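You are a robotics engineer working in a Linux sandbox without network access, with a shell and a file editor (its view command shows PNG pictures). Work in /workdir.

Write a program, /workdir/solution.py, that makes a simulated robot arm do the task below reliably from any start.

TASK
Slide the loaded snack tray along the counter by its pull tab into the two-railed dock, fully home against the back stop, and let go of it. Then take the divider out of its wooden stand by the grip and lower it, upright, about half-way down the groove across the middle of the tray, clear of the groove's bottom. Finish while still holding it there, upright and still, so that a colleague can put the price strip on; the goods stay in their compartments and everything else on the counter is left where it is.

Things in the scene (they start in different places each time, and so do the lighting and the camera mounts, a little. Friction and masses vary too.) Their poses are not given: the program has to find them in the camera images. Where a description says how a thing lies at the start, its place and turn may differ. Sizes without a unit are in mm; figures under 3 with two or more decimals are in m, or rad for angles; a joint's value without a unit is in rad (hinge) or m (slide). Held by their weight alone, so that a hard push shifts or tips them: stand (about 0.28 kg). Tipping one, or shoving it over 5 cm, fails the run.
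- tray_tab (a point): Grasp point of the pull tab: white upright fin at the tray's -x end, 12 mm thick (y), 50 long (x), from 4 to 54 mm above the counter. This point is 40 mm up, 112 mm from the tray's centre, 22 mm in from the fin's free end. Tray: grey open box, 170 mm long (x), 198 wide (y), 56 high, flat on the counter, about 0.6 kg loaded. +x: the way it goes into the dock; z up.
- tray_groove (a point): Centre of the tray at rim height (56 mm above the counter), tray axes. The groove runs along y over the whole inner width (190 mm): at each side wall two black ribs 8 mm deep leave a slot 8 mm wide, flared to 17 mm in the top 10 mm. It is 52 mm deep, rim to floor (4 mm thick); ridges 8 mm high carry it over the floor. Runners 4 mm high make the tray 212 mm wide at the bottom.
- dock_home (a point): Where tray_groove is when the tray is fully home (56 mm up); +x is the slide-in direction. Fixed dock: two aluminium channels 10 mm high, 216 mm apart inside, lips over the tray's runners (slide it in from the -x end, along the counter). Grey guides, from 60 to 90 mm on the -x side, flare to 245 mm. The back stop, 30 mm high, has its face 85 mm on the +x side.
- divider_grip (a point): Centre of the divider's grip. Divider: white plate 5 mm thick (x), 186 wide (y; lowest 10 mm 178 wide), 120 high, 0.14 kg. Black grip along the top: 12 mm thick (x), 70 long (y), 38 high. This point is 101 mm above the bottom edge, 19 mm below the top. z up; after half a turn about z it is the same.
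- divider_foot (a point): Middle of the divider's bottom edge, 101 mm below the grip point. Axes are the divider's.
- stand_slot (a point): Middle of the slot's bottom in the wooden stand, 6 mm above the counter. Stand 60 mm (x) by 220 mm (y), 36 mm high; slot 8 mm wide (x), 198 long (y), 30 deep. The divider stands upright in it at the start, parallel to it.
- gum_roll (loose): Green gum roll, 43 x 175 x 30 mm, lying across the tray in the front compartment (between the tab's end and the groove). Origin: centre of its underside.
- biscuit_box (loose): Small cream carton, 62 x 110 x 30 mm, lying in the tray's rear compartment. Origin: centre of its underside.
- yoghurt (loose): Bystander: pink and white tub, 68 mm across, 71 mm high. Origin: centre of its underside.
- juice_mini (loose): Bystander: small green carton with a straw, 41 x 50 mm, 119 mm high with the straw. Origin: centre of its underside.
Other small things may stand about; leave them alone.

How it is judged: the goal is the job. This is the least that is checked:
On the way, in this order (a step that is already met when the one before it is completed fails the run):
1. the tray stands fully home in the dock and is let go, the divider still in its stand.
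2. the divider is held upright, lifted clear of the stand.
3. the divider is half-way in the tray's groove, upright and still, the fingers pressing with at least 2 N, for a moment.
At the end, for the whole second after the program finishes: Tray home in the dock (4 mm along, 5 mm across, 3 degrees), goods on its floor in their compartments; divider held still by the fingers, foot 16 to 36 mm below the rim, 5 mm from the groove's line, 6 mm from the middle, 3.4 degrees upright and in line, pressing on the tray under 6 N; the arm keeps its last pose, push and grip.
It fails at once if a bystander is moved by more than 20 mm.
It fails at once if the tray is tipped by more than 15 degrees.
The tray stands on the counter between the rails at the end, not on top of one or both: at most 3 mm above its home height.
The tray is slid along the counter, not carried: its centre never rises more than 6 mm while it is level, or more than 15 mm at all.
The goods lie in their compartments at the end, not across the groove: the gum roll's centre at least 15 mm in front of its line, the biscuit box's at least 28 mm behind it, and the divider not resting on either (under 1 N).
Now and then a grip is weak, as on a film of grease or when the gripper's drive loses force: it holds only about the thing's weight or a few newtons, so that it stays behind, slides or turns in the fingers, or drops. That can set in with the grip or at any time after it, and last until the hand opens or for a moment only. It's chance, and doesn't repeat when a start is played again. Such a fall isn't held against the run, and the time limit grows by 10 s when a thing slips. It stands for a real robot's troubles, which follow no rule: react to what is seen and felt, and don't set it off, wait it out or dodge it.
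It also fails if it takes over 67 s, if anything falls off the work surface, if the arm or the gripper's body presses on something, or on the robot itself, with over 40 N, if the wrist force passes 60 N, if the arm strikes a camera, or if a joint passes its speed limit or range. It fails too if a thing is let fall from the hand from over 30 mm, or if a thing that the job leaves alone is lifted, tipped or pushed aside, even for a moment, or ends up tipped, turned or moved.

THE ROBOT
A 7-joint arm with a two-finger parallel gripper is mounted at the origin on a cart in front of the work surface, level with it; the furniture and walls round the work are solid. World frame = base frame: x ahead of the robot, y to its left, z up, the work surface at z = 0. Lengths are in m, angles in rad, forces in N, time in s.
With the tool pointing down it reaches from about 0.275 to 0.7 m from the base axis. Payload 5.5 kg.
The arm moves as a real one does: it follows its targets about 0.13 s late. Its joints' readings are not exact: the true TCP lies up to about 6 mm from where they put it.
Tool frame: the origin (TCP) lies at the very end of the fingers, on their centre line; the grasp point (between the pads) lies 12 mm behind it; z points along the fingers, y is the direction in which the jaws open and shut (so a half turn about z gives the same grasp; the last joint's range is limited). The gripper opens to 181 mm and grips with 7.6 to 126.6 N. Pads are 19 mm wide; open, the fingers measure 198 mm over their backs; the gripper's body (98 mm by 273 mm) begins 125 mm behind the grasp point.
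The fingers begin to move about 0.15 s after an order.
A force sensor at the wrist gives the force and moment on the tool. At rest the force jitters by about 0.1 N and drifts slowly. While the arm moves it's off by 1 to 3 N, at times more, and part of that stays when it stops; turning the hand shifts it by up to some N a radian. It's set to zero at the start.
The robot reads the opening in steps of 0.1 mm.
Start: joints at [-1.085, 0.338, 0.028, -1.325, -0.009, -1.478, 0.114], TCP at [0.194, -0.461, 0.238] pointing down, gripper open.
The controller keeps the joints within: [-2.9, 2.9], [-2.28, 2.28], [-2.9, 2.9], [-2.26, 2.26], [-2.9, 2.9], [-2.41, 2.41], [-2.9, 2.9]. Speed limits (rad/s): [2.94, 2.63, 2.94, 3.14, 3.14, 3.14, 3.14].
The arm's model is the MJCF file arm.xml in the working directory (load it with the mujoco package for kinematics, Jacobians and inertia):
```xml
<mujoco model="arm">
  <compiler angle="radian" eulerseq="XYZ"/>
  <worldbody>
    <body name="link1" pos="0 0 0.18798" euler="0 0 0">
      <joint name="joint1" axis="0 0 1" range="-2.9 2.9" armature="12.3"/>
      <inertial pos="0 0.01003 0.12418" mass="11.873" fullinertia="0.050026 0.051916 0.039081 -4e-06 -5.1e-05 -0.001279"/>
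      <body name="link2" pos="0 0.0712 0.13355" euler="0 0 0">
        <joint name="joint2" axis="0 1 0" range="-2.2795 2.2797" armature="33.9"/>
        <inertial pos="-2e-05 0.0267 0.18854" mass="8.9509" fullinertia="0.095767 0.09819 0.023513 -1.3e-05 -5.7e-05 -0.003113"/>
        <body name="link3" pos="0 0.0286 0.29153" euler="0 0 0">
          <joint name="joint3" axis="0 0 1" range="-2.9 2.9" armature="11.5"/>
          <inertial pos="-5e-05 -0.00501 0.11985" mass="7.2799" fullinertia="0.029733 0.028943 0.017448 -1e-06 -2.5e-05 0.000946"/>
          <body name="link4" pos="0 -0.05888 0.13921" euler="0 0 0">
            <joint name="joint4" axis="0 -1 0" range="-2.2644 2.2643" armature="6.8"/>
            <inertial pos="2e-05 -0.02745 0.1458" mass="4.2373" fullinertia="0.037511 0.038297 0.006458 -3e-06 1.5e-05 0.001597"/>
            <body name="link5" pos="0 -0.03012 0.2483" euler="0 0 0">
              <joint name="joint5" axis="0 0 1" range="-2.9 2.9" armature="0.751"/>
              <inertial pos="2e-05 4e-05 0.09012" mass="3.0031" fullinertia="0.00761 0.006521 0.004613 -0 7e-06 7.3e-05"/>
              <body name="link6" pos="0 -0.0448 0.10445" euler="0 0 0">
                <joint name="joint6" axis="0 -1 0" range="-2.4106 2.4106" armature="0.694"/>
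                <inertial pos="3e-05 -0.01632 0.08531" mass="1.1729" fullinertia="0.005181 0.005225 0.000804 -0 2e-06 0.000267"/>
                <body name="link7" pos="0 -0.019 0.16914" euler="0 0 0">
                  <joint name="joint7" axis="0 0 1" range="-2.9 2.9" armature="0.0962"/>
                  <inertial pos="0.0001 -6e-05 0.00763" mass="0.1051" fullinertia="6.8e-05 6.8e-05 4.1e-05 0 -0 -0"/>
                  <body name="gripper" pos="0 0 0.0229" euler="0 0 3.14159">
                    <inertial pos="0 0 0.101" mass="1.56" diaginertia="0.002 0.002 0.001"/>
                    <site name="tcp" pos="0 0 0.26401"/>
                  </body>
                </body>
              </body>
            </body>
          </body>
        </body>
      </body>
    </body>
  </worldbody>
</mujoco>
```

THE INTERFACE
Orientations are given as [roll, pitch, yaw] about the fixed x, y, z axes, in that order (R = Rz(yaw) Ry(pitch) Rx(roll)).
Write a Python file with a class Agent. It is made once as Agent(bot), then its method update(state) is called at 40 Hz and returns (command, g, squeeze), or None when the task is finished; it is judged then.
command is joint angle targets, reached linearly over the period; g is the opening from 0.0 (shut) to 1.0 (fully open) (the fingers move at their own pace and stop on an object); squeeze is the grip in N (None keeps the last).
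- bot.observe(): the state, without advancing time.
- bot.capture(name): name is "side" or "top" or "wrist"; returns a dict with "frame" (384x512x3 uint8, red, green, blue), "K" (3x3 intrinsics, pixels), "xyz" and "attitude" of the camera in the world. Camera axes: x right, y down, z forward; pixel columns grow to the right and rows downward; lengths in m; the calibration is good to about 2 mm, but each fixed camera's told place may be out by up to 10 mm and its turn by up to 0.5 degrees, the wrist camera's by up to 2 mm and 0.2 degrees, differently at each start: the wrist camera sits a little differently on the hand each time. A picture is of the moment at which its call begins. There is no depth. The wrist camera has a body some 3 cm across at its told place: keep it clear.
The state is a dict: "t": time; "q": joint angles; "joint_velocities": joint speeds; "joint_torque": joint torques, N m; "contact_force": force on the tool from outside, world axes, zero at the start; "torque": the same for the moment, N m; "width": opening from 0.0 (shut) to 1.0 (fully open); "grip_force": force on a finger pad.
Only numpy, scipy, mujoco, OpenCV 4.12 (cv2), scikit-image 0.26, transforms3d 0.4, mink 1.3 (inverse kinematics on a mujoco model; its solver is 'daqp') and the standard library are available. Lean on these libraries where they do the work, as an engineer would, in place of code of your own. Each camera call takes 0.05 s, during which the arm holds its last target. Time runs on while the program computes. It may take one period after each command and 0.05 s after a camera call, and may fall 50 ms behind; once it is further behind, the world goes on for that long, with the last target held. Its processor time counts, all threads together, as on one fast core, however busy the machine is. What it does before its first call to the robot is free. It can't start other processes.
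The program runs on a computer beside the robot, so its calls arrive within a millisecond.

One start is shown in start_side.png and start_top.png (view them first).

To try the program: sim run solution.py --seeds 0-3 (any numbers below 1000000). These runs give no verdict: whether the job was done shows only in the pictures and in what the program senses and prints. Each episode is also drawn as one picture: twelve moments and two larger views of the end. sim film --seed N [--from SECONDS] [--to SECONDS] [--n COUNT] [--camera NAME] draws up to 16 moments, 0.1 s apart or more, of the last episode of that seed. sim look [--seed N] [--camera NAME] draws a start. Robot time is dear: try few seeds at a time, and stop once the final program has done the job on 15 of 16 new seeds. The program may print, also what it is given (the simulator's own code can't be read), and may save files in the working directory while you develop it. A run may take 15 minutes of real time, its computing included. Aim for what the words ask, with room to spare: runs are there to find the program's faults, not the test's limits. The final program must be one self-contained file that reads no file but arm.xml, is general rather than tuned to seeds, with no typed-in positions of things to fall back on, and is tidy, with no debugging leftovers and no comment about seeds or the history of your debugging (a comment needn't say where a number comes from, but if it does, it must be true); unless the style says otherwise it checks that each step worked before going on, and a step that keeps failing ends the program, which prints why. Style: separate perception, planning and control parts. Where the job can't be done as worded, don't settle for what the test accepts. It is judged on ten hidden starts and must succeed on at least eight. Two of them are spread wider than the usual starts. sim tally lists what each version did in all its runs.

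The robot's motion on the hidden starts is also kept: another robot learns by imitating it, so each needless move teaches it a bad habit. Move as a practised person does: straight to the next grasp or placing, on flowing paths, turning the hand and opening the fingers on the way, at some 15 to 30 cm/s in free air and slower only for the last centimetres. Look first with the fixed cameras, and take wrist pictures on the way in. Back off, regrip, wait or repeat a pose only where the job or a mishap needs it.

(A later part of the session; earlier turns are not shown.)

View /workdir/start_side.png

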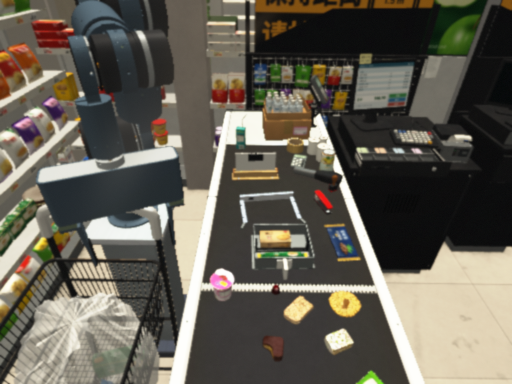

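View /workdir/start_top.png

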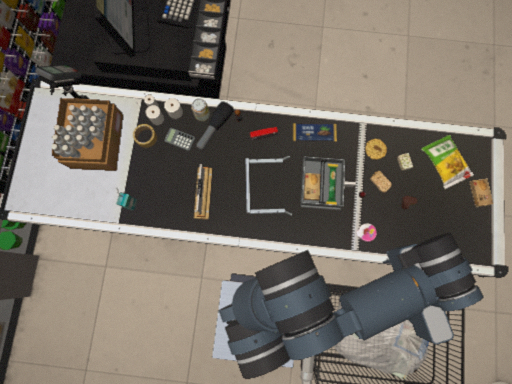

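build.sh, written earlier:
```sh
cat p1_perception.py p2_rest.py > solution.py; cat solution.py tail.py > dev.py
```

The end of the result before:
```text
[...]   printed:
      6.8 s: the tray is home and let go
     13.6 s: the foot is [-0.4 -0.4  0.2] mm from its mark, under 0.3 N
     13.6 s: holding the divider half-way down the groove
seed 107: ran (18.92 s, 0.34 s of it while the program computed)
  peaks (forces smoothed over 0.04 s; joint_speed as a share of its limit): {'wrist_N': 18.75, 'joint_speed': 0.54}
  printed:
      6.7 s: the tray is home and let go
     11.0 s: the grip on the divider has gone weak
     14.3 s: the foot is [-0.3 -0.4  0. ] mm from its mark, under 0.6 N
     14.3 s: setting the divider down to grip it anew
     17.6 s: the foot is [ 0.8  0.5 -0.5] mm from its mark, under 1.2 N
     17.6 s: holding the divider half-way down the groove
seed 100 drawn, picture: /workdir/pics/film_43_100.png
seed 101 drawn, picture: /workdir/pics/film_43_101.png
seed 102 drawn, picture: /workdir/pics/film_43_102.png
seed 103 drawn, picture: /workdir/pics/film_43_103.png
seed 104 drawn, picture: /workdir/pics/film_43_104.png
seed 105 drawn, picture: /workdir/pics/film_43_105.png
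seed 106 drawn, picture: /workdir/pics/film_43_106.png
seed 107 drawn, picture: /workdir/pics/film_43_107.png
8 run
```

```bash
cd /workdir; cat > m.py <<'E'
import cv2,glob,sys,numpy as np
fs=sorted(glob.glob(sys.argv[1]));ims=[]
for f in fs:
    im=cv2.imread(f);a=im[675:1010,100:540];b=im[740:1010,640:1180];b=cv2.resize(b,(560,335));x=np.hstack([a,b]);cv2.putText(x,f[-7:-4],(5,330),0,.8,(0,255,255),2);ims.append(x)
cv2.imwrite('o.png',np.vstack([np.hstack(ims[i:i+2]) for i in range(0,len(ims),2)]))
E
python m.py 'pics/film_43_*.png'; sim film --seed 107 --from 10.2 --to 18.9 --n 16 --camera wrist
```

View /workdir/o.png

```text
picture: /workdir/pics/part_0_107.png
```

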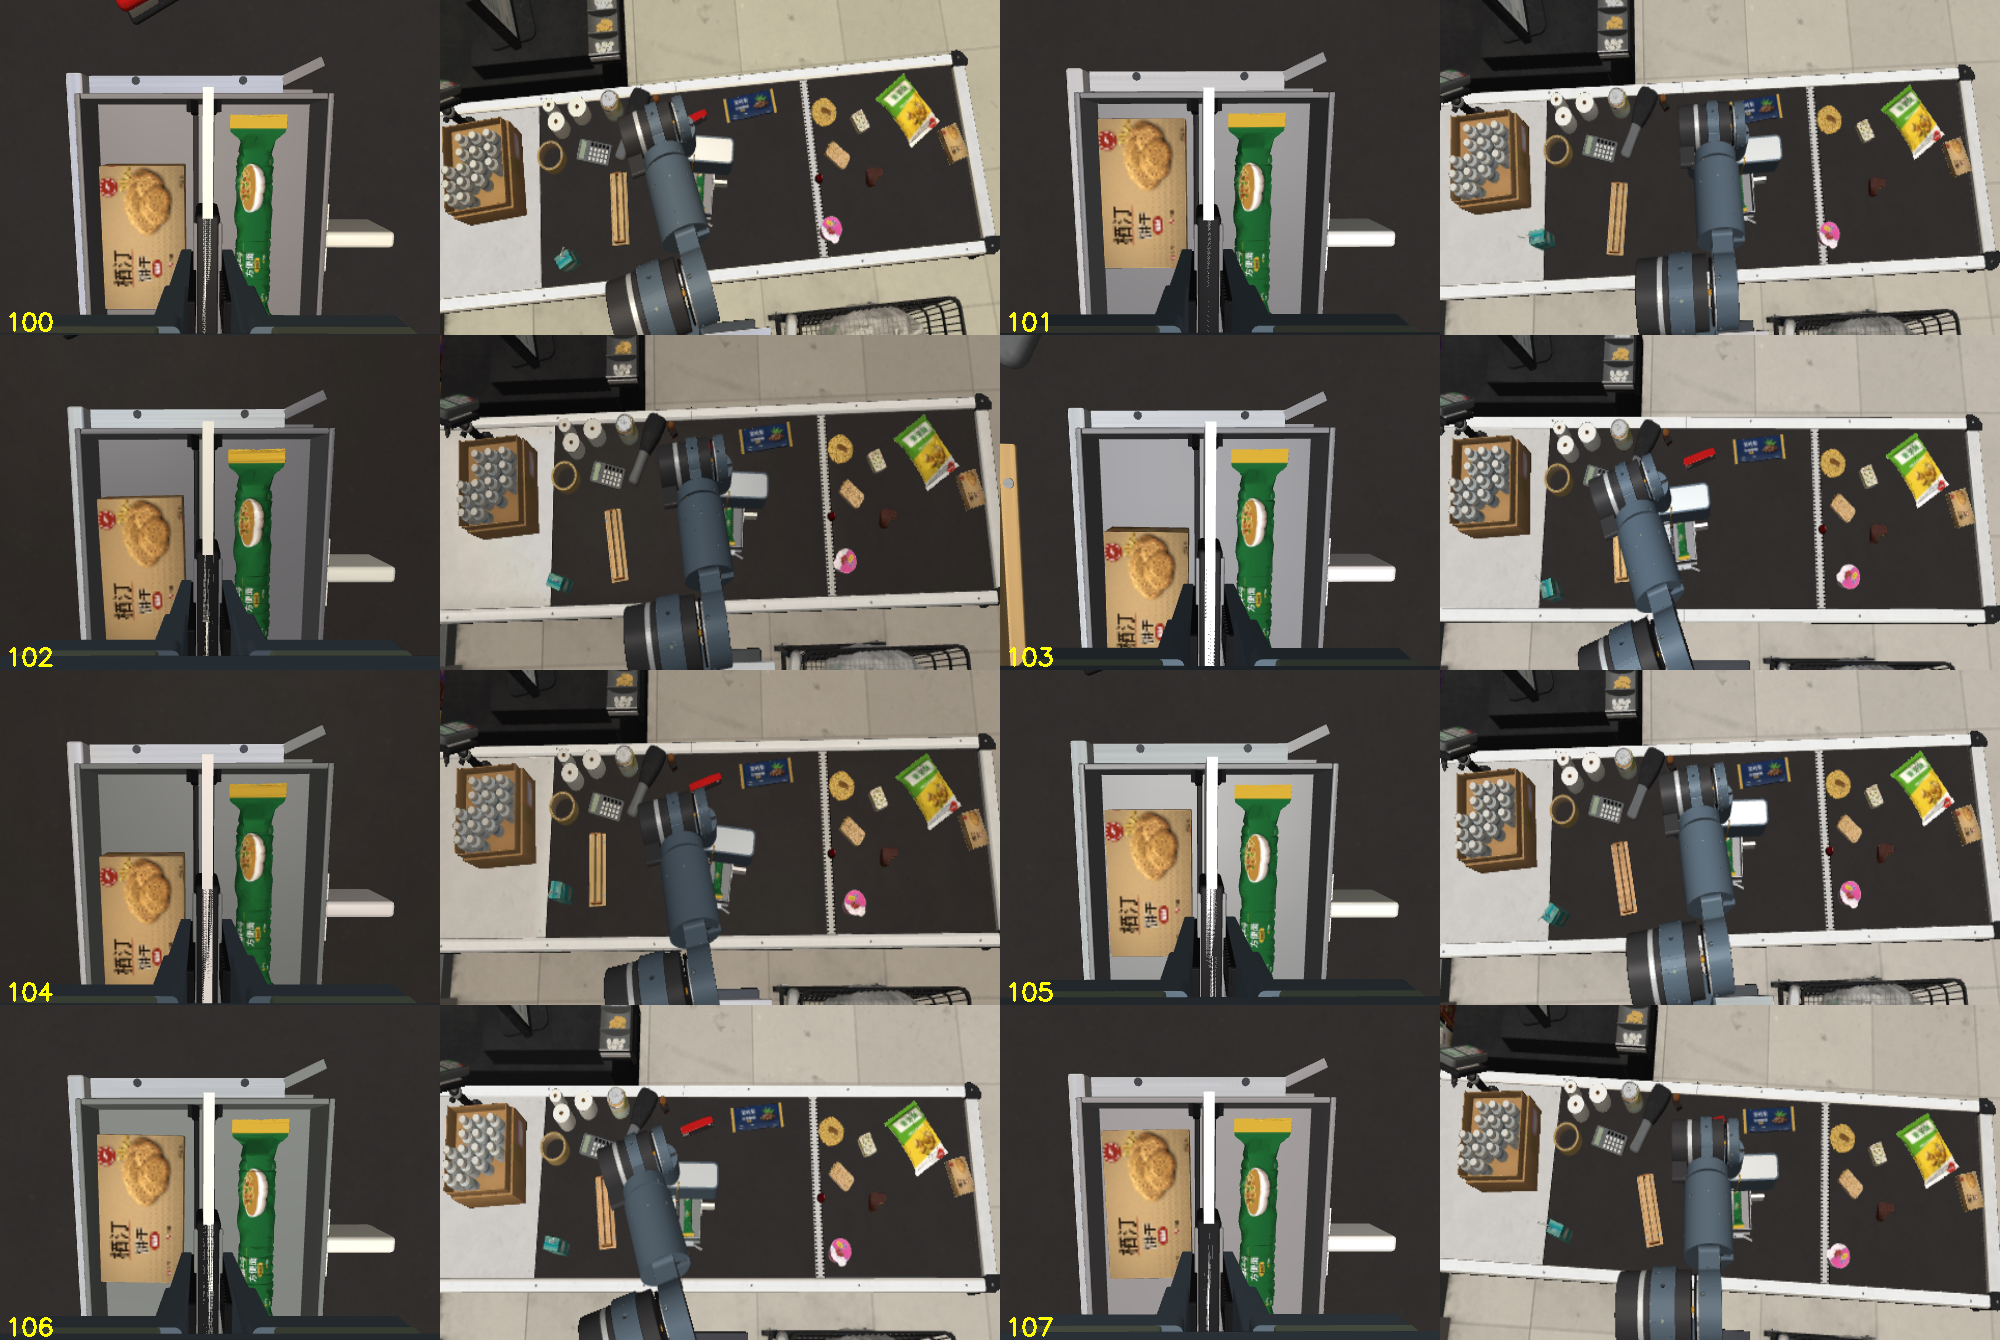

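```bash
cd /workdir; sim run solution.py --seeds 108-115 | grep -v drawn; python m.py "pics/film_$(ls -t pics | grep film_ | head -1 | cut -d_ -f2)_*.png"
```

View /workdir/o.png

```text
seed 108: ran (14.52 s, 0.34 s of it while the program computed)
  peaks (forces smoothed over 0.04 s; joint_speed as a share of its limit): {'wrist_N': 17.36, 'joint_speed': 0.57}
  printed:
      6.7 s: the tray is home and let go
     13.2 s: the foot is [-0.5 -0.4  0. ] mm from its mark, under 0.7 N
     13.2 s: holding the divider half-way down the groove
seed 109: ran (15.38 s, 0.33 s of it while the program computed)
  peaks (forces smoothed over 0.04 s; joint_speed as a share of its limit): {'wrist_N': 21.13, 'joint_speed': 0.48}
  printed:
      6.6 s: the tray is home and let go
     14.1 s: the foot is [-0.2 -0.4 -0. ] mm from its mark, under 0.8 N
     14.1 s: holding the divider half-way down the groove
seed 110: ran (15.07 s, 0.37 s of it while the program computed)
  peaks (forces smoothed over 0.04 s; joint_speed as a share of its limit): {'wrist_N': 14.0, 'joint_speed': 0.6}
  printed:
      6.9 s: the tray is home and let go
     13.8 s: the foot is [-0.5 -0.4  0.1] mm from its mark, under 0.8 N
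     13.8 s: holding the divider half-way down the groove
seed 111: ran (15.44 s, 0.37 s of it while the program computed)
  peaks (forces smoothed over 0.04 s; joint_speed as a share of its limit): {'wrist_N': 18.13, 'joint_speed': 0.72}
  printed:
      6.8 s: the tray is home and let go
     10.8 s: the grip on the divider has gone weak
     14.1 s: the foot is [-0.4 -0.2 -0.3] mm from its mark, under 0.2 N
     14.1 s: holding the divider half-way down the groove
seed 112: ran (14.92 s, 0.29 s of it while the program computed)
  peaks (forces smoothed over 0.04 s; joint_speed as a share of its limit): {'wrist_N': 8.2, 'joint_speed': 0.48}
  printed:
      6.7 s: the tray is home and let go
     13.6 s: the foot is [-1.1 -0.9 -0.6] mm from its mark, under 1.1 N
     13.6 s: holding the divider half-way down the groove
seed 113: ran (14.05 s, 0.3 s of it while the program computed)
  peaks (forces smoothed over 0.04 s; joint_speed as a share of its limit): {'wrist_N': 15.23, 'joint_speed': 0.6}
  printed:
      6.5 s: the tray is home and let go
     12.8 s: the foot is [-0.5 -0.4  0.1] mm from its mark, under 0.5 N
     12.8 s: holding the divider half-way down the groove
seed 114: ran (14.66 s, 0.36 s of it while the program computed)
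  peaks (forces smoothed over 0.04 s; joint_speed as a share of its limit): {'wrist_N': 18.29, 'joint_speed': 0.64}
  printed:
      6.6 s: the tray is home and let go
     13.4 s: the foot is [-0.4 -0.2  0.1] mm from its mark, under 0.6 N
     13.4 s: holding the divider half-way down the groove
seed 115: ran (16.28 s, 0.33 s of it while the program computed)
  peaks (forces smoothed over 0.04 s; joint_speed as a share of its limit): {'wrist_N': 18.91, 'joint_speed': 0.46}
  printed:
      7.0 s: the tray is home and let go
     15.0 s: the foot is [-0.2 -0.6  0.2] mm from its mark, under 0.4 N
     15.0 s: holding the divider half-way down the groove
8 run
```

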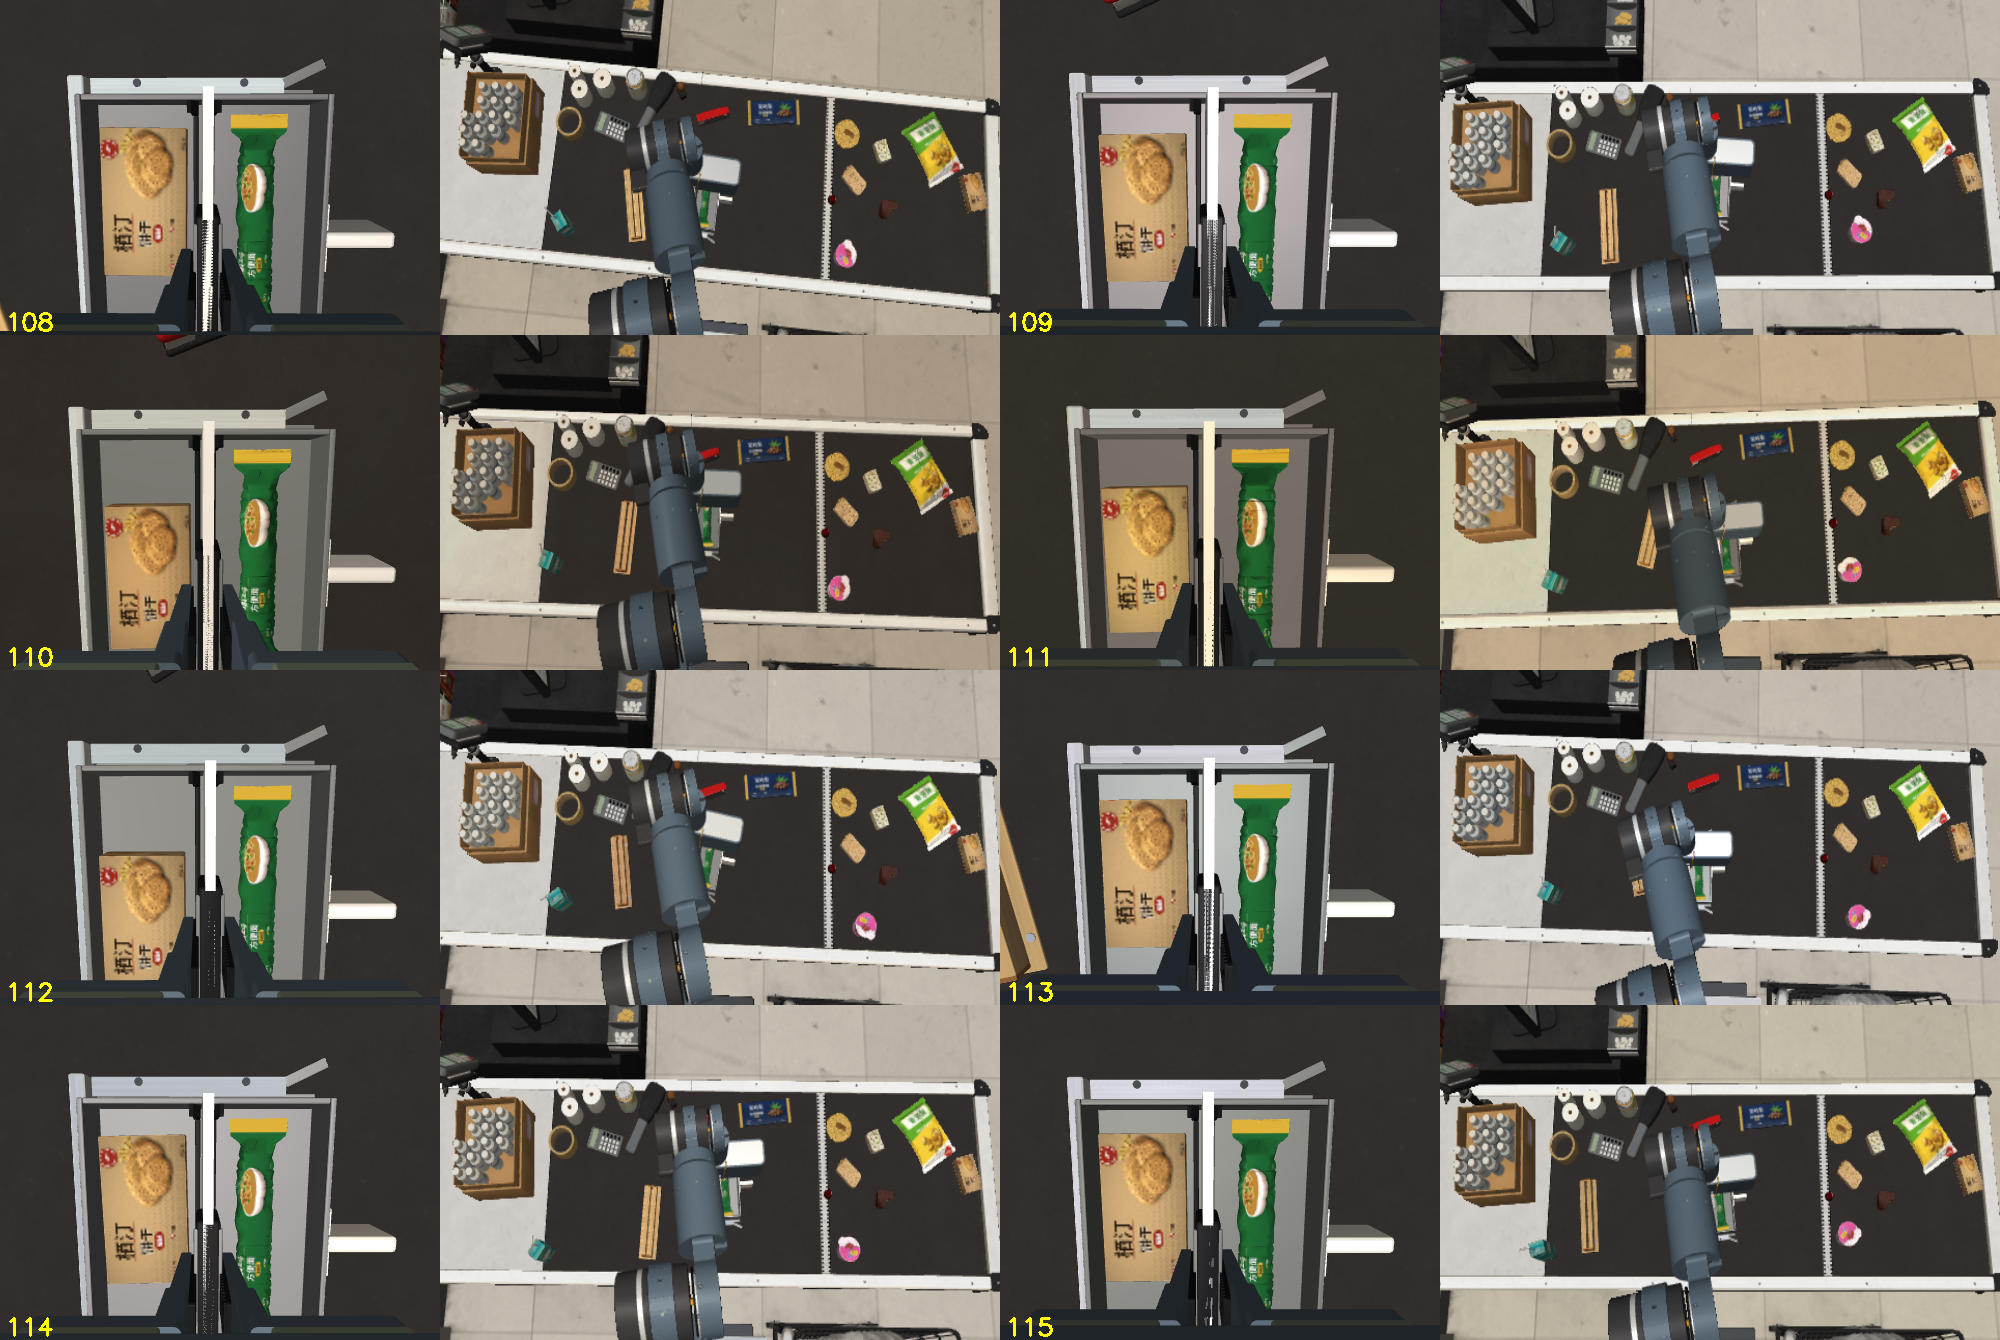

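```bash
cd /workdir; sim tally; grep -niE 'dbg|debug|seed|pickle|open\(' solution.py; python - <<'E'
import ast,re
s=open('solution.py').read()
names={n.name for n in ast.walk(ast.parse(s)) if isinstance(n,(ast.FunctionDef,ast.ClassDef))}|set(re.findall(r'\b[A-Z][A-Z_]{2,}\b',s))
print('used once:',[n for n in names if len(re.findall(r'\b'+n+r'\b',s))<2], len(s.splitlines()))
E
sed -n 1,165p solution.py; mkdir -p dev && mv t*.py v.py j.py m.py p1_*.py p2_*.py probe*.py coarse.py plot.py show.py inj*.py dev*.py build.sh o*.png data dev/; ls
```

```text
version 1, probe.py: 2 runs, on seeds 0-1; peak wrist force 0 N, highest fall 0 mm, largest shift of a thing to be left alone 0 mm
version 2, probe.py: 10 runs, on seeds 2-11; peak wrist force 0 N, highest fall 0 mm, largest shift of a thing to be left alone 0 mm
version 3, probe2.py: 2 runs, on seeds 3-4; peak wrist force 3 N, highest fall 0 mm, largest shift of a thing to be left alone 0 mm
version 4, dev.py: 1 runs, on seeds 3; peak wrist force 17 N, highest fall 0 mm, largest shift of a thing to be left alone 0 mm
version 5, dev.py: 2 runs, on seeds 4-5; peak wrist force 34 N, highest fall 0 mm, largest shift of a thing to be left alone 0 mm
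version 6, dev.py: 4 runs, on seeds 3-6; peak wrist force 23 N, highest fall 0 mm, largest shift of a thing to be left alone 0 mm
version 7, dev.py: 6 runs, on seeds 6-11; peak wrist force 25 N, highest fall 14 mm, largest shift of a thing to be left alone 0 mm
version 8, dev.py: 6 runs, on seeds 11-16; peak wrist force 24 N, highest fall 0 mm, largest shift of a thing to be left alone 0 mm
version 9, dev1.py: 1 runs, on seeds 17; peak wrist force 27 N, highest fall 0 mm, largest shift of a thing to be left alone 0 mm
version 10, dev2.py: 1 runs, on seeds 18; peak wrist force 52 N, highest fall 19 mm, largest shift of a thing to be left alone 0 mm
version 11, solution.py as it stands: 16 runs, on seeds 100-115; peak wrist force 21 N, highest fall 0 mm, largest shift of a thing to be left alone 0 mm
used once: ['BORDER_REPLICATE', 'TM_CCOEFF_NORMED', 'INTER_AREA'] 1074
"""Slide the snack tray into its dock, then hold the divider half-way down the tray's groove.

Perception  finds things in the top picture and fits edge models of them to any picture.
Planning    turns poses of things into hand poses and overlapping strokes.
Control     follows the strokes with the arm and reads the force sensor.
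Agent       runs the steps of the job, checks each, and recovers from slips.
"""
from collections import deque, namedtuple

import cv2
import mink
import mujoco
import numpy as np
from scipy.spatial.transform import Rotation
from transforms3d.euler import euler2mat

cv2.setNumThreads(1)

MM = 1e-3
DEG = np.pi / 180

FOOT = 101 * MM   # divider's bottom edge below its grip point
TRAY_FLOOR = 4 * MM
STAND_FLOOR = 6 * MM


class Failure(Exception):
    """The job cannot go on; the message says why."""


def transform(x=0.0, y=0.0, z=0.0, yaw=0.0, pitch=0.0, roll=0.0):
    pose = np.eye(4)
    pose[:3, :3] = euler2mat(roll, pitch, yaw)
    pose[:3, 3] = x, y, z
    return pose


def apply(pose, points):
    return points @ pose[:3, :3].T + pose[:3, 3]


def heading(pose):
    return np.arctan2(pose[1, 0], pose[0, 0])


def level(pose):
    return transform(*pose[:3, 3], heading(pose))


def wrap(angle, period=2 * np.pi):
    return (angle + period / 2) % period - period / 2


def between(a, b):
    """Pose b as seen from pose a."""
    return np.linalg.solve(a, b)


# ======================================================================================
# Perception
# ======================================================================================

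class Shape:
    """Points on a thing's contrast edges, and the boxes that can hide them (given in mm).

    An edge is (start, end, direction from its bright side to its dark side).
    A box is (x0, x1, y0, y1, z0, z1).
    """

    def __init__(self, edges, boxes=(), spacing=8.0):
        points, tangents, darkward = [], [], []
        for start, end, dark in edges:
            start, end = np.array(start, float), np.array(end, float)
            length = np.linalg.norm(end - start)
            count = max(3, round(length / spacing))
            for share in (np.arange(count) + 1) / (count + 1):
                points.append(start + share * (end - start))
                tangents.append((end - start) / length)
                darkward.append(dark)
        self.points = np.array(points) * MM
        self.tangents = np.array(tangents)
        self.darkward = np.array(darkward, float)
        self.boxes = np.array(boxes, float).reshape(-1, 3, 2) * MM


def outline(x0, x1, y0, y1, z, sides="xXyY", sign=1):
    """Edges of a level rectangle that is brighter (sign 1) or darker than its surround."""
    edges = {"x": ((x0, y0, z), (x0, y1, z), (-sign, 0, 0)),
             "X": ((x1, y0, z), (x1, y1, z), (sign, 0, 0)),
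             "y": ((x0, y0, z), (x1, y0, z), (0, -sign, 0)),
             "Y": ((x0, y1, z), (x1, y1, z), (0, sign, 0))}
    return [edges[side] for side in sides]


def both_sides(edges):
    """The edges and their mirror images across y = 0."""
    return edges + [tuple((x, -y, z) for x, y, z in edge) for edge in edges]


# The tray's, dock's and stand's origins are on the counter; the divider's is its grip point.
TRAY_BOXES = [(-85, -81, -99, 99, 0, 56), (81, 85, -99, 99, 0, 56), (-85, 85, 95, 99, 0, 56),
              (-85, 85, -99, -95, 0, 56), (-134, -85, -6, 6, 4, 54)]
TRAY_EDGES = (outline(-81, 81, -95, 95, 56, sign=-1) + outline(-134, -90, -6, 6, 54, "xyY")
              + outline(-81, 81, -95, 95, 4, "xX")
              + both_sides(outline(-81, -14, -95, 95, 4, "Y") + outline(14, 81, -95, 95, 4, "Y")))
GROOVE_EDGES = (outline(4, 8, -84, 84, 8, "xX", -1) + outline(-8, -4, -84, 84, 8, "xX", -1)
                + both_sides(outline(8.5, 12, 87, 95, 54, "y", -1) + outline(-12, -8.5, 87, 95, 54, "y", -1)))
TRAY = Shape(TRAY_EDGES + outline(-85, 85, -99, 99, 56) + outline(-8, 8, -84, 84, 8, "xX", -1), TRAY_BOXES)
# In the dock, bright rails and the back stop lie behind the rim's outer edge on three sides.
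DOCKED_TRAY = Shape(TRAY_EDGES + GROOVE_EDGES + outline(-85, 85, -99, 99, 56, "x"), TRAY_BOXES)
DOCK = Shape(both_sides(outline(-60, 85, 101.5, 116, 10, "yY") + outline(-60, 85, 101.5, 108, 10, "x")
                        + [((-60, 108, 10), (-90, 122.5, 10), (0, -1, 0)),
                           ((-60, 116.3, 10), (-87, 129.3, 10), (0, 1, 0))])
             + outline(85.4, 96.6, -115.6, 115.6, 30), [(85.4, 96.6, -115.6, 115.6, 0, 30)])
STAND = Shape(outline(-29.5, 29.5, -109.2, 109.2, 6),
              [(-16, 16, -104, 104, 6, 36), (-2.5, 2.5, -93, 93, 6, 126)])
DIVIDER_BOXES = [(-2.5, 2.5, -93, 93, -101, 19), (-6, 6, -33, 33, -19, 19)]
GRIP_END_EDGES = (outline(-2.5, 2.5, 33, 93, 19, "y") + outline(2.8, 5.6, 0, 35, -17, "Y", -1)
                  + outline(-5.6, -2.8, 0, 35, -17, "Y", -1))
GRIP_END = Shape(both_sides(GRIP_END_EDGES), DIVIDER_BOXES)
DIVIDER_ENDS = Shape(both_sides(outline(-2.5, 2.5, 33, 93, 19, "Y") + GRIP_END_EDGES), DIVIDER_BOXES)
DIVIDER_TOP = Shape(both_sides(outline(-2.5, 2.5, 33, 93, 19, "xXY") + GRIP_END_EDGES), DIVIDER_BOXES, spacing=5)
DIVIDER_FACE = Shape(both_sides([((2.5, 38, 19), (2.5, 93, 19), (0, 0, 1)),
                                 ((0, 93, 19), (0, 93, -35), (0, 1, 0)),
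                                 ((-6, 35, 19), (-6, 35, -19), (0, -1, 0)),
                                 ((-6, 12, -19), (-6, 35, -19), (0, 0, 1))]), spacing=5)

# Rough painted plans for the first search: height of the plan, symmetry, (x0, x1, y0, y1, colour).
Plan = namedtuple("Plan", "height period patches feature")
COUNTER, METAL, GREY, WHITE = (50, 50, 50), (200, 200, 200), (120, 120, 120), (230, 230, 230)
GREEN, YELLOW, CREAM, WOOD = (30, 120, 40), (220, 190, 40), (215, 170, 110), (195, 150, 100)
PLANS = {
    "tray": Plan(0.035, 360,
                 [(-85, 85, -99, 99, GREY), (-8, 8, -95, 95, COUNTER), (-134, -85, -7, 7, WHITE),
                  (-62, -26, -87, 87, YELLOW), (-62, -26, -75, 75, GREY), (-58, -30, -75, 75, GREEN),
                  (15, 77, -55, 55, CREAM)],
                 lambda rgb: np.dstack([rgb.mean(2), 1.5 * (rgb[..., 1] - rgb[..., 0])])),
    "dock": Plan(0.015, 360,
                 [(-60, 97, 102, 116, METAL), (-60, 97, -116, -102, METAL), (85, 97, -116, 116, METAL),
                  (-90, -60, 115, 123, GREY), (-90, -60, -123, -115, GREY)],
                 lambda rgb: rgb.min(2)),
    "stand": Plan(0.025, 180, [(-30, 30, -110, 110, WOOD)],
                  lambda rgb: np.clip(rgb[..., 0] - rgb[..., 2], 0, 80)),
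}

Fit = namedtuple("Fit", "pose share count")

# How far a first guess may be out: shifts along, then turns about, the thing's x, y and z.
ON_COUNTER = (0.01, 0.01, 1e-4, 1e-4, 1e-4, 0.05)
NEAR_COUNTER = (0.01, 0.01, 0.004, 0.002, 0.002, 0.05)
IN_SLOT = (0.006, 0.006, 0.001, 0.003, 0.001, 0.02)
JUST_GRIPPED = (0.003, 0.003, 0.001, 0.002, 0.001, 0.005)
SEEN_FROM_SIDE = (0.001, 0.02, 0.02, 0.1, 0.001, 0.001)


class View:
    """One picture with its calibration; `screens` are (pose, boxes) that block the sight."""

    def __init__(self, shot, screens=(), last_row=None):
        self.colour = shot["frame"]
        red, green, blue = cv2.split(self.colour)
        self.whiteness = cv2.min(cv2.min(red, green), blue).astype(np.float32)
        self.K = np.asarray(shot["K"])
        self.pose = transform(*shot["xyz"], *shot["attitude"][::-1])
        self.screens = list(screens)
arm.xml
dev
pics
solution.py
start_side.png
start_top.png
```

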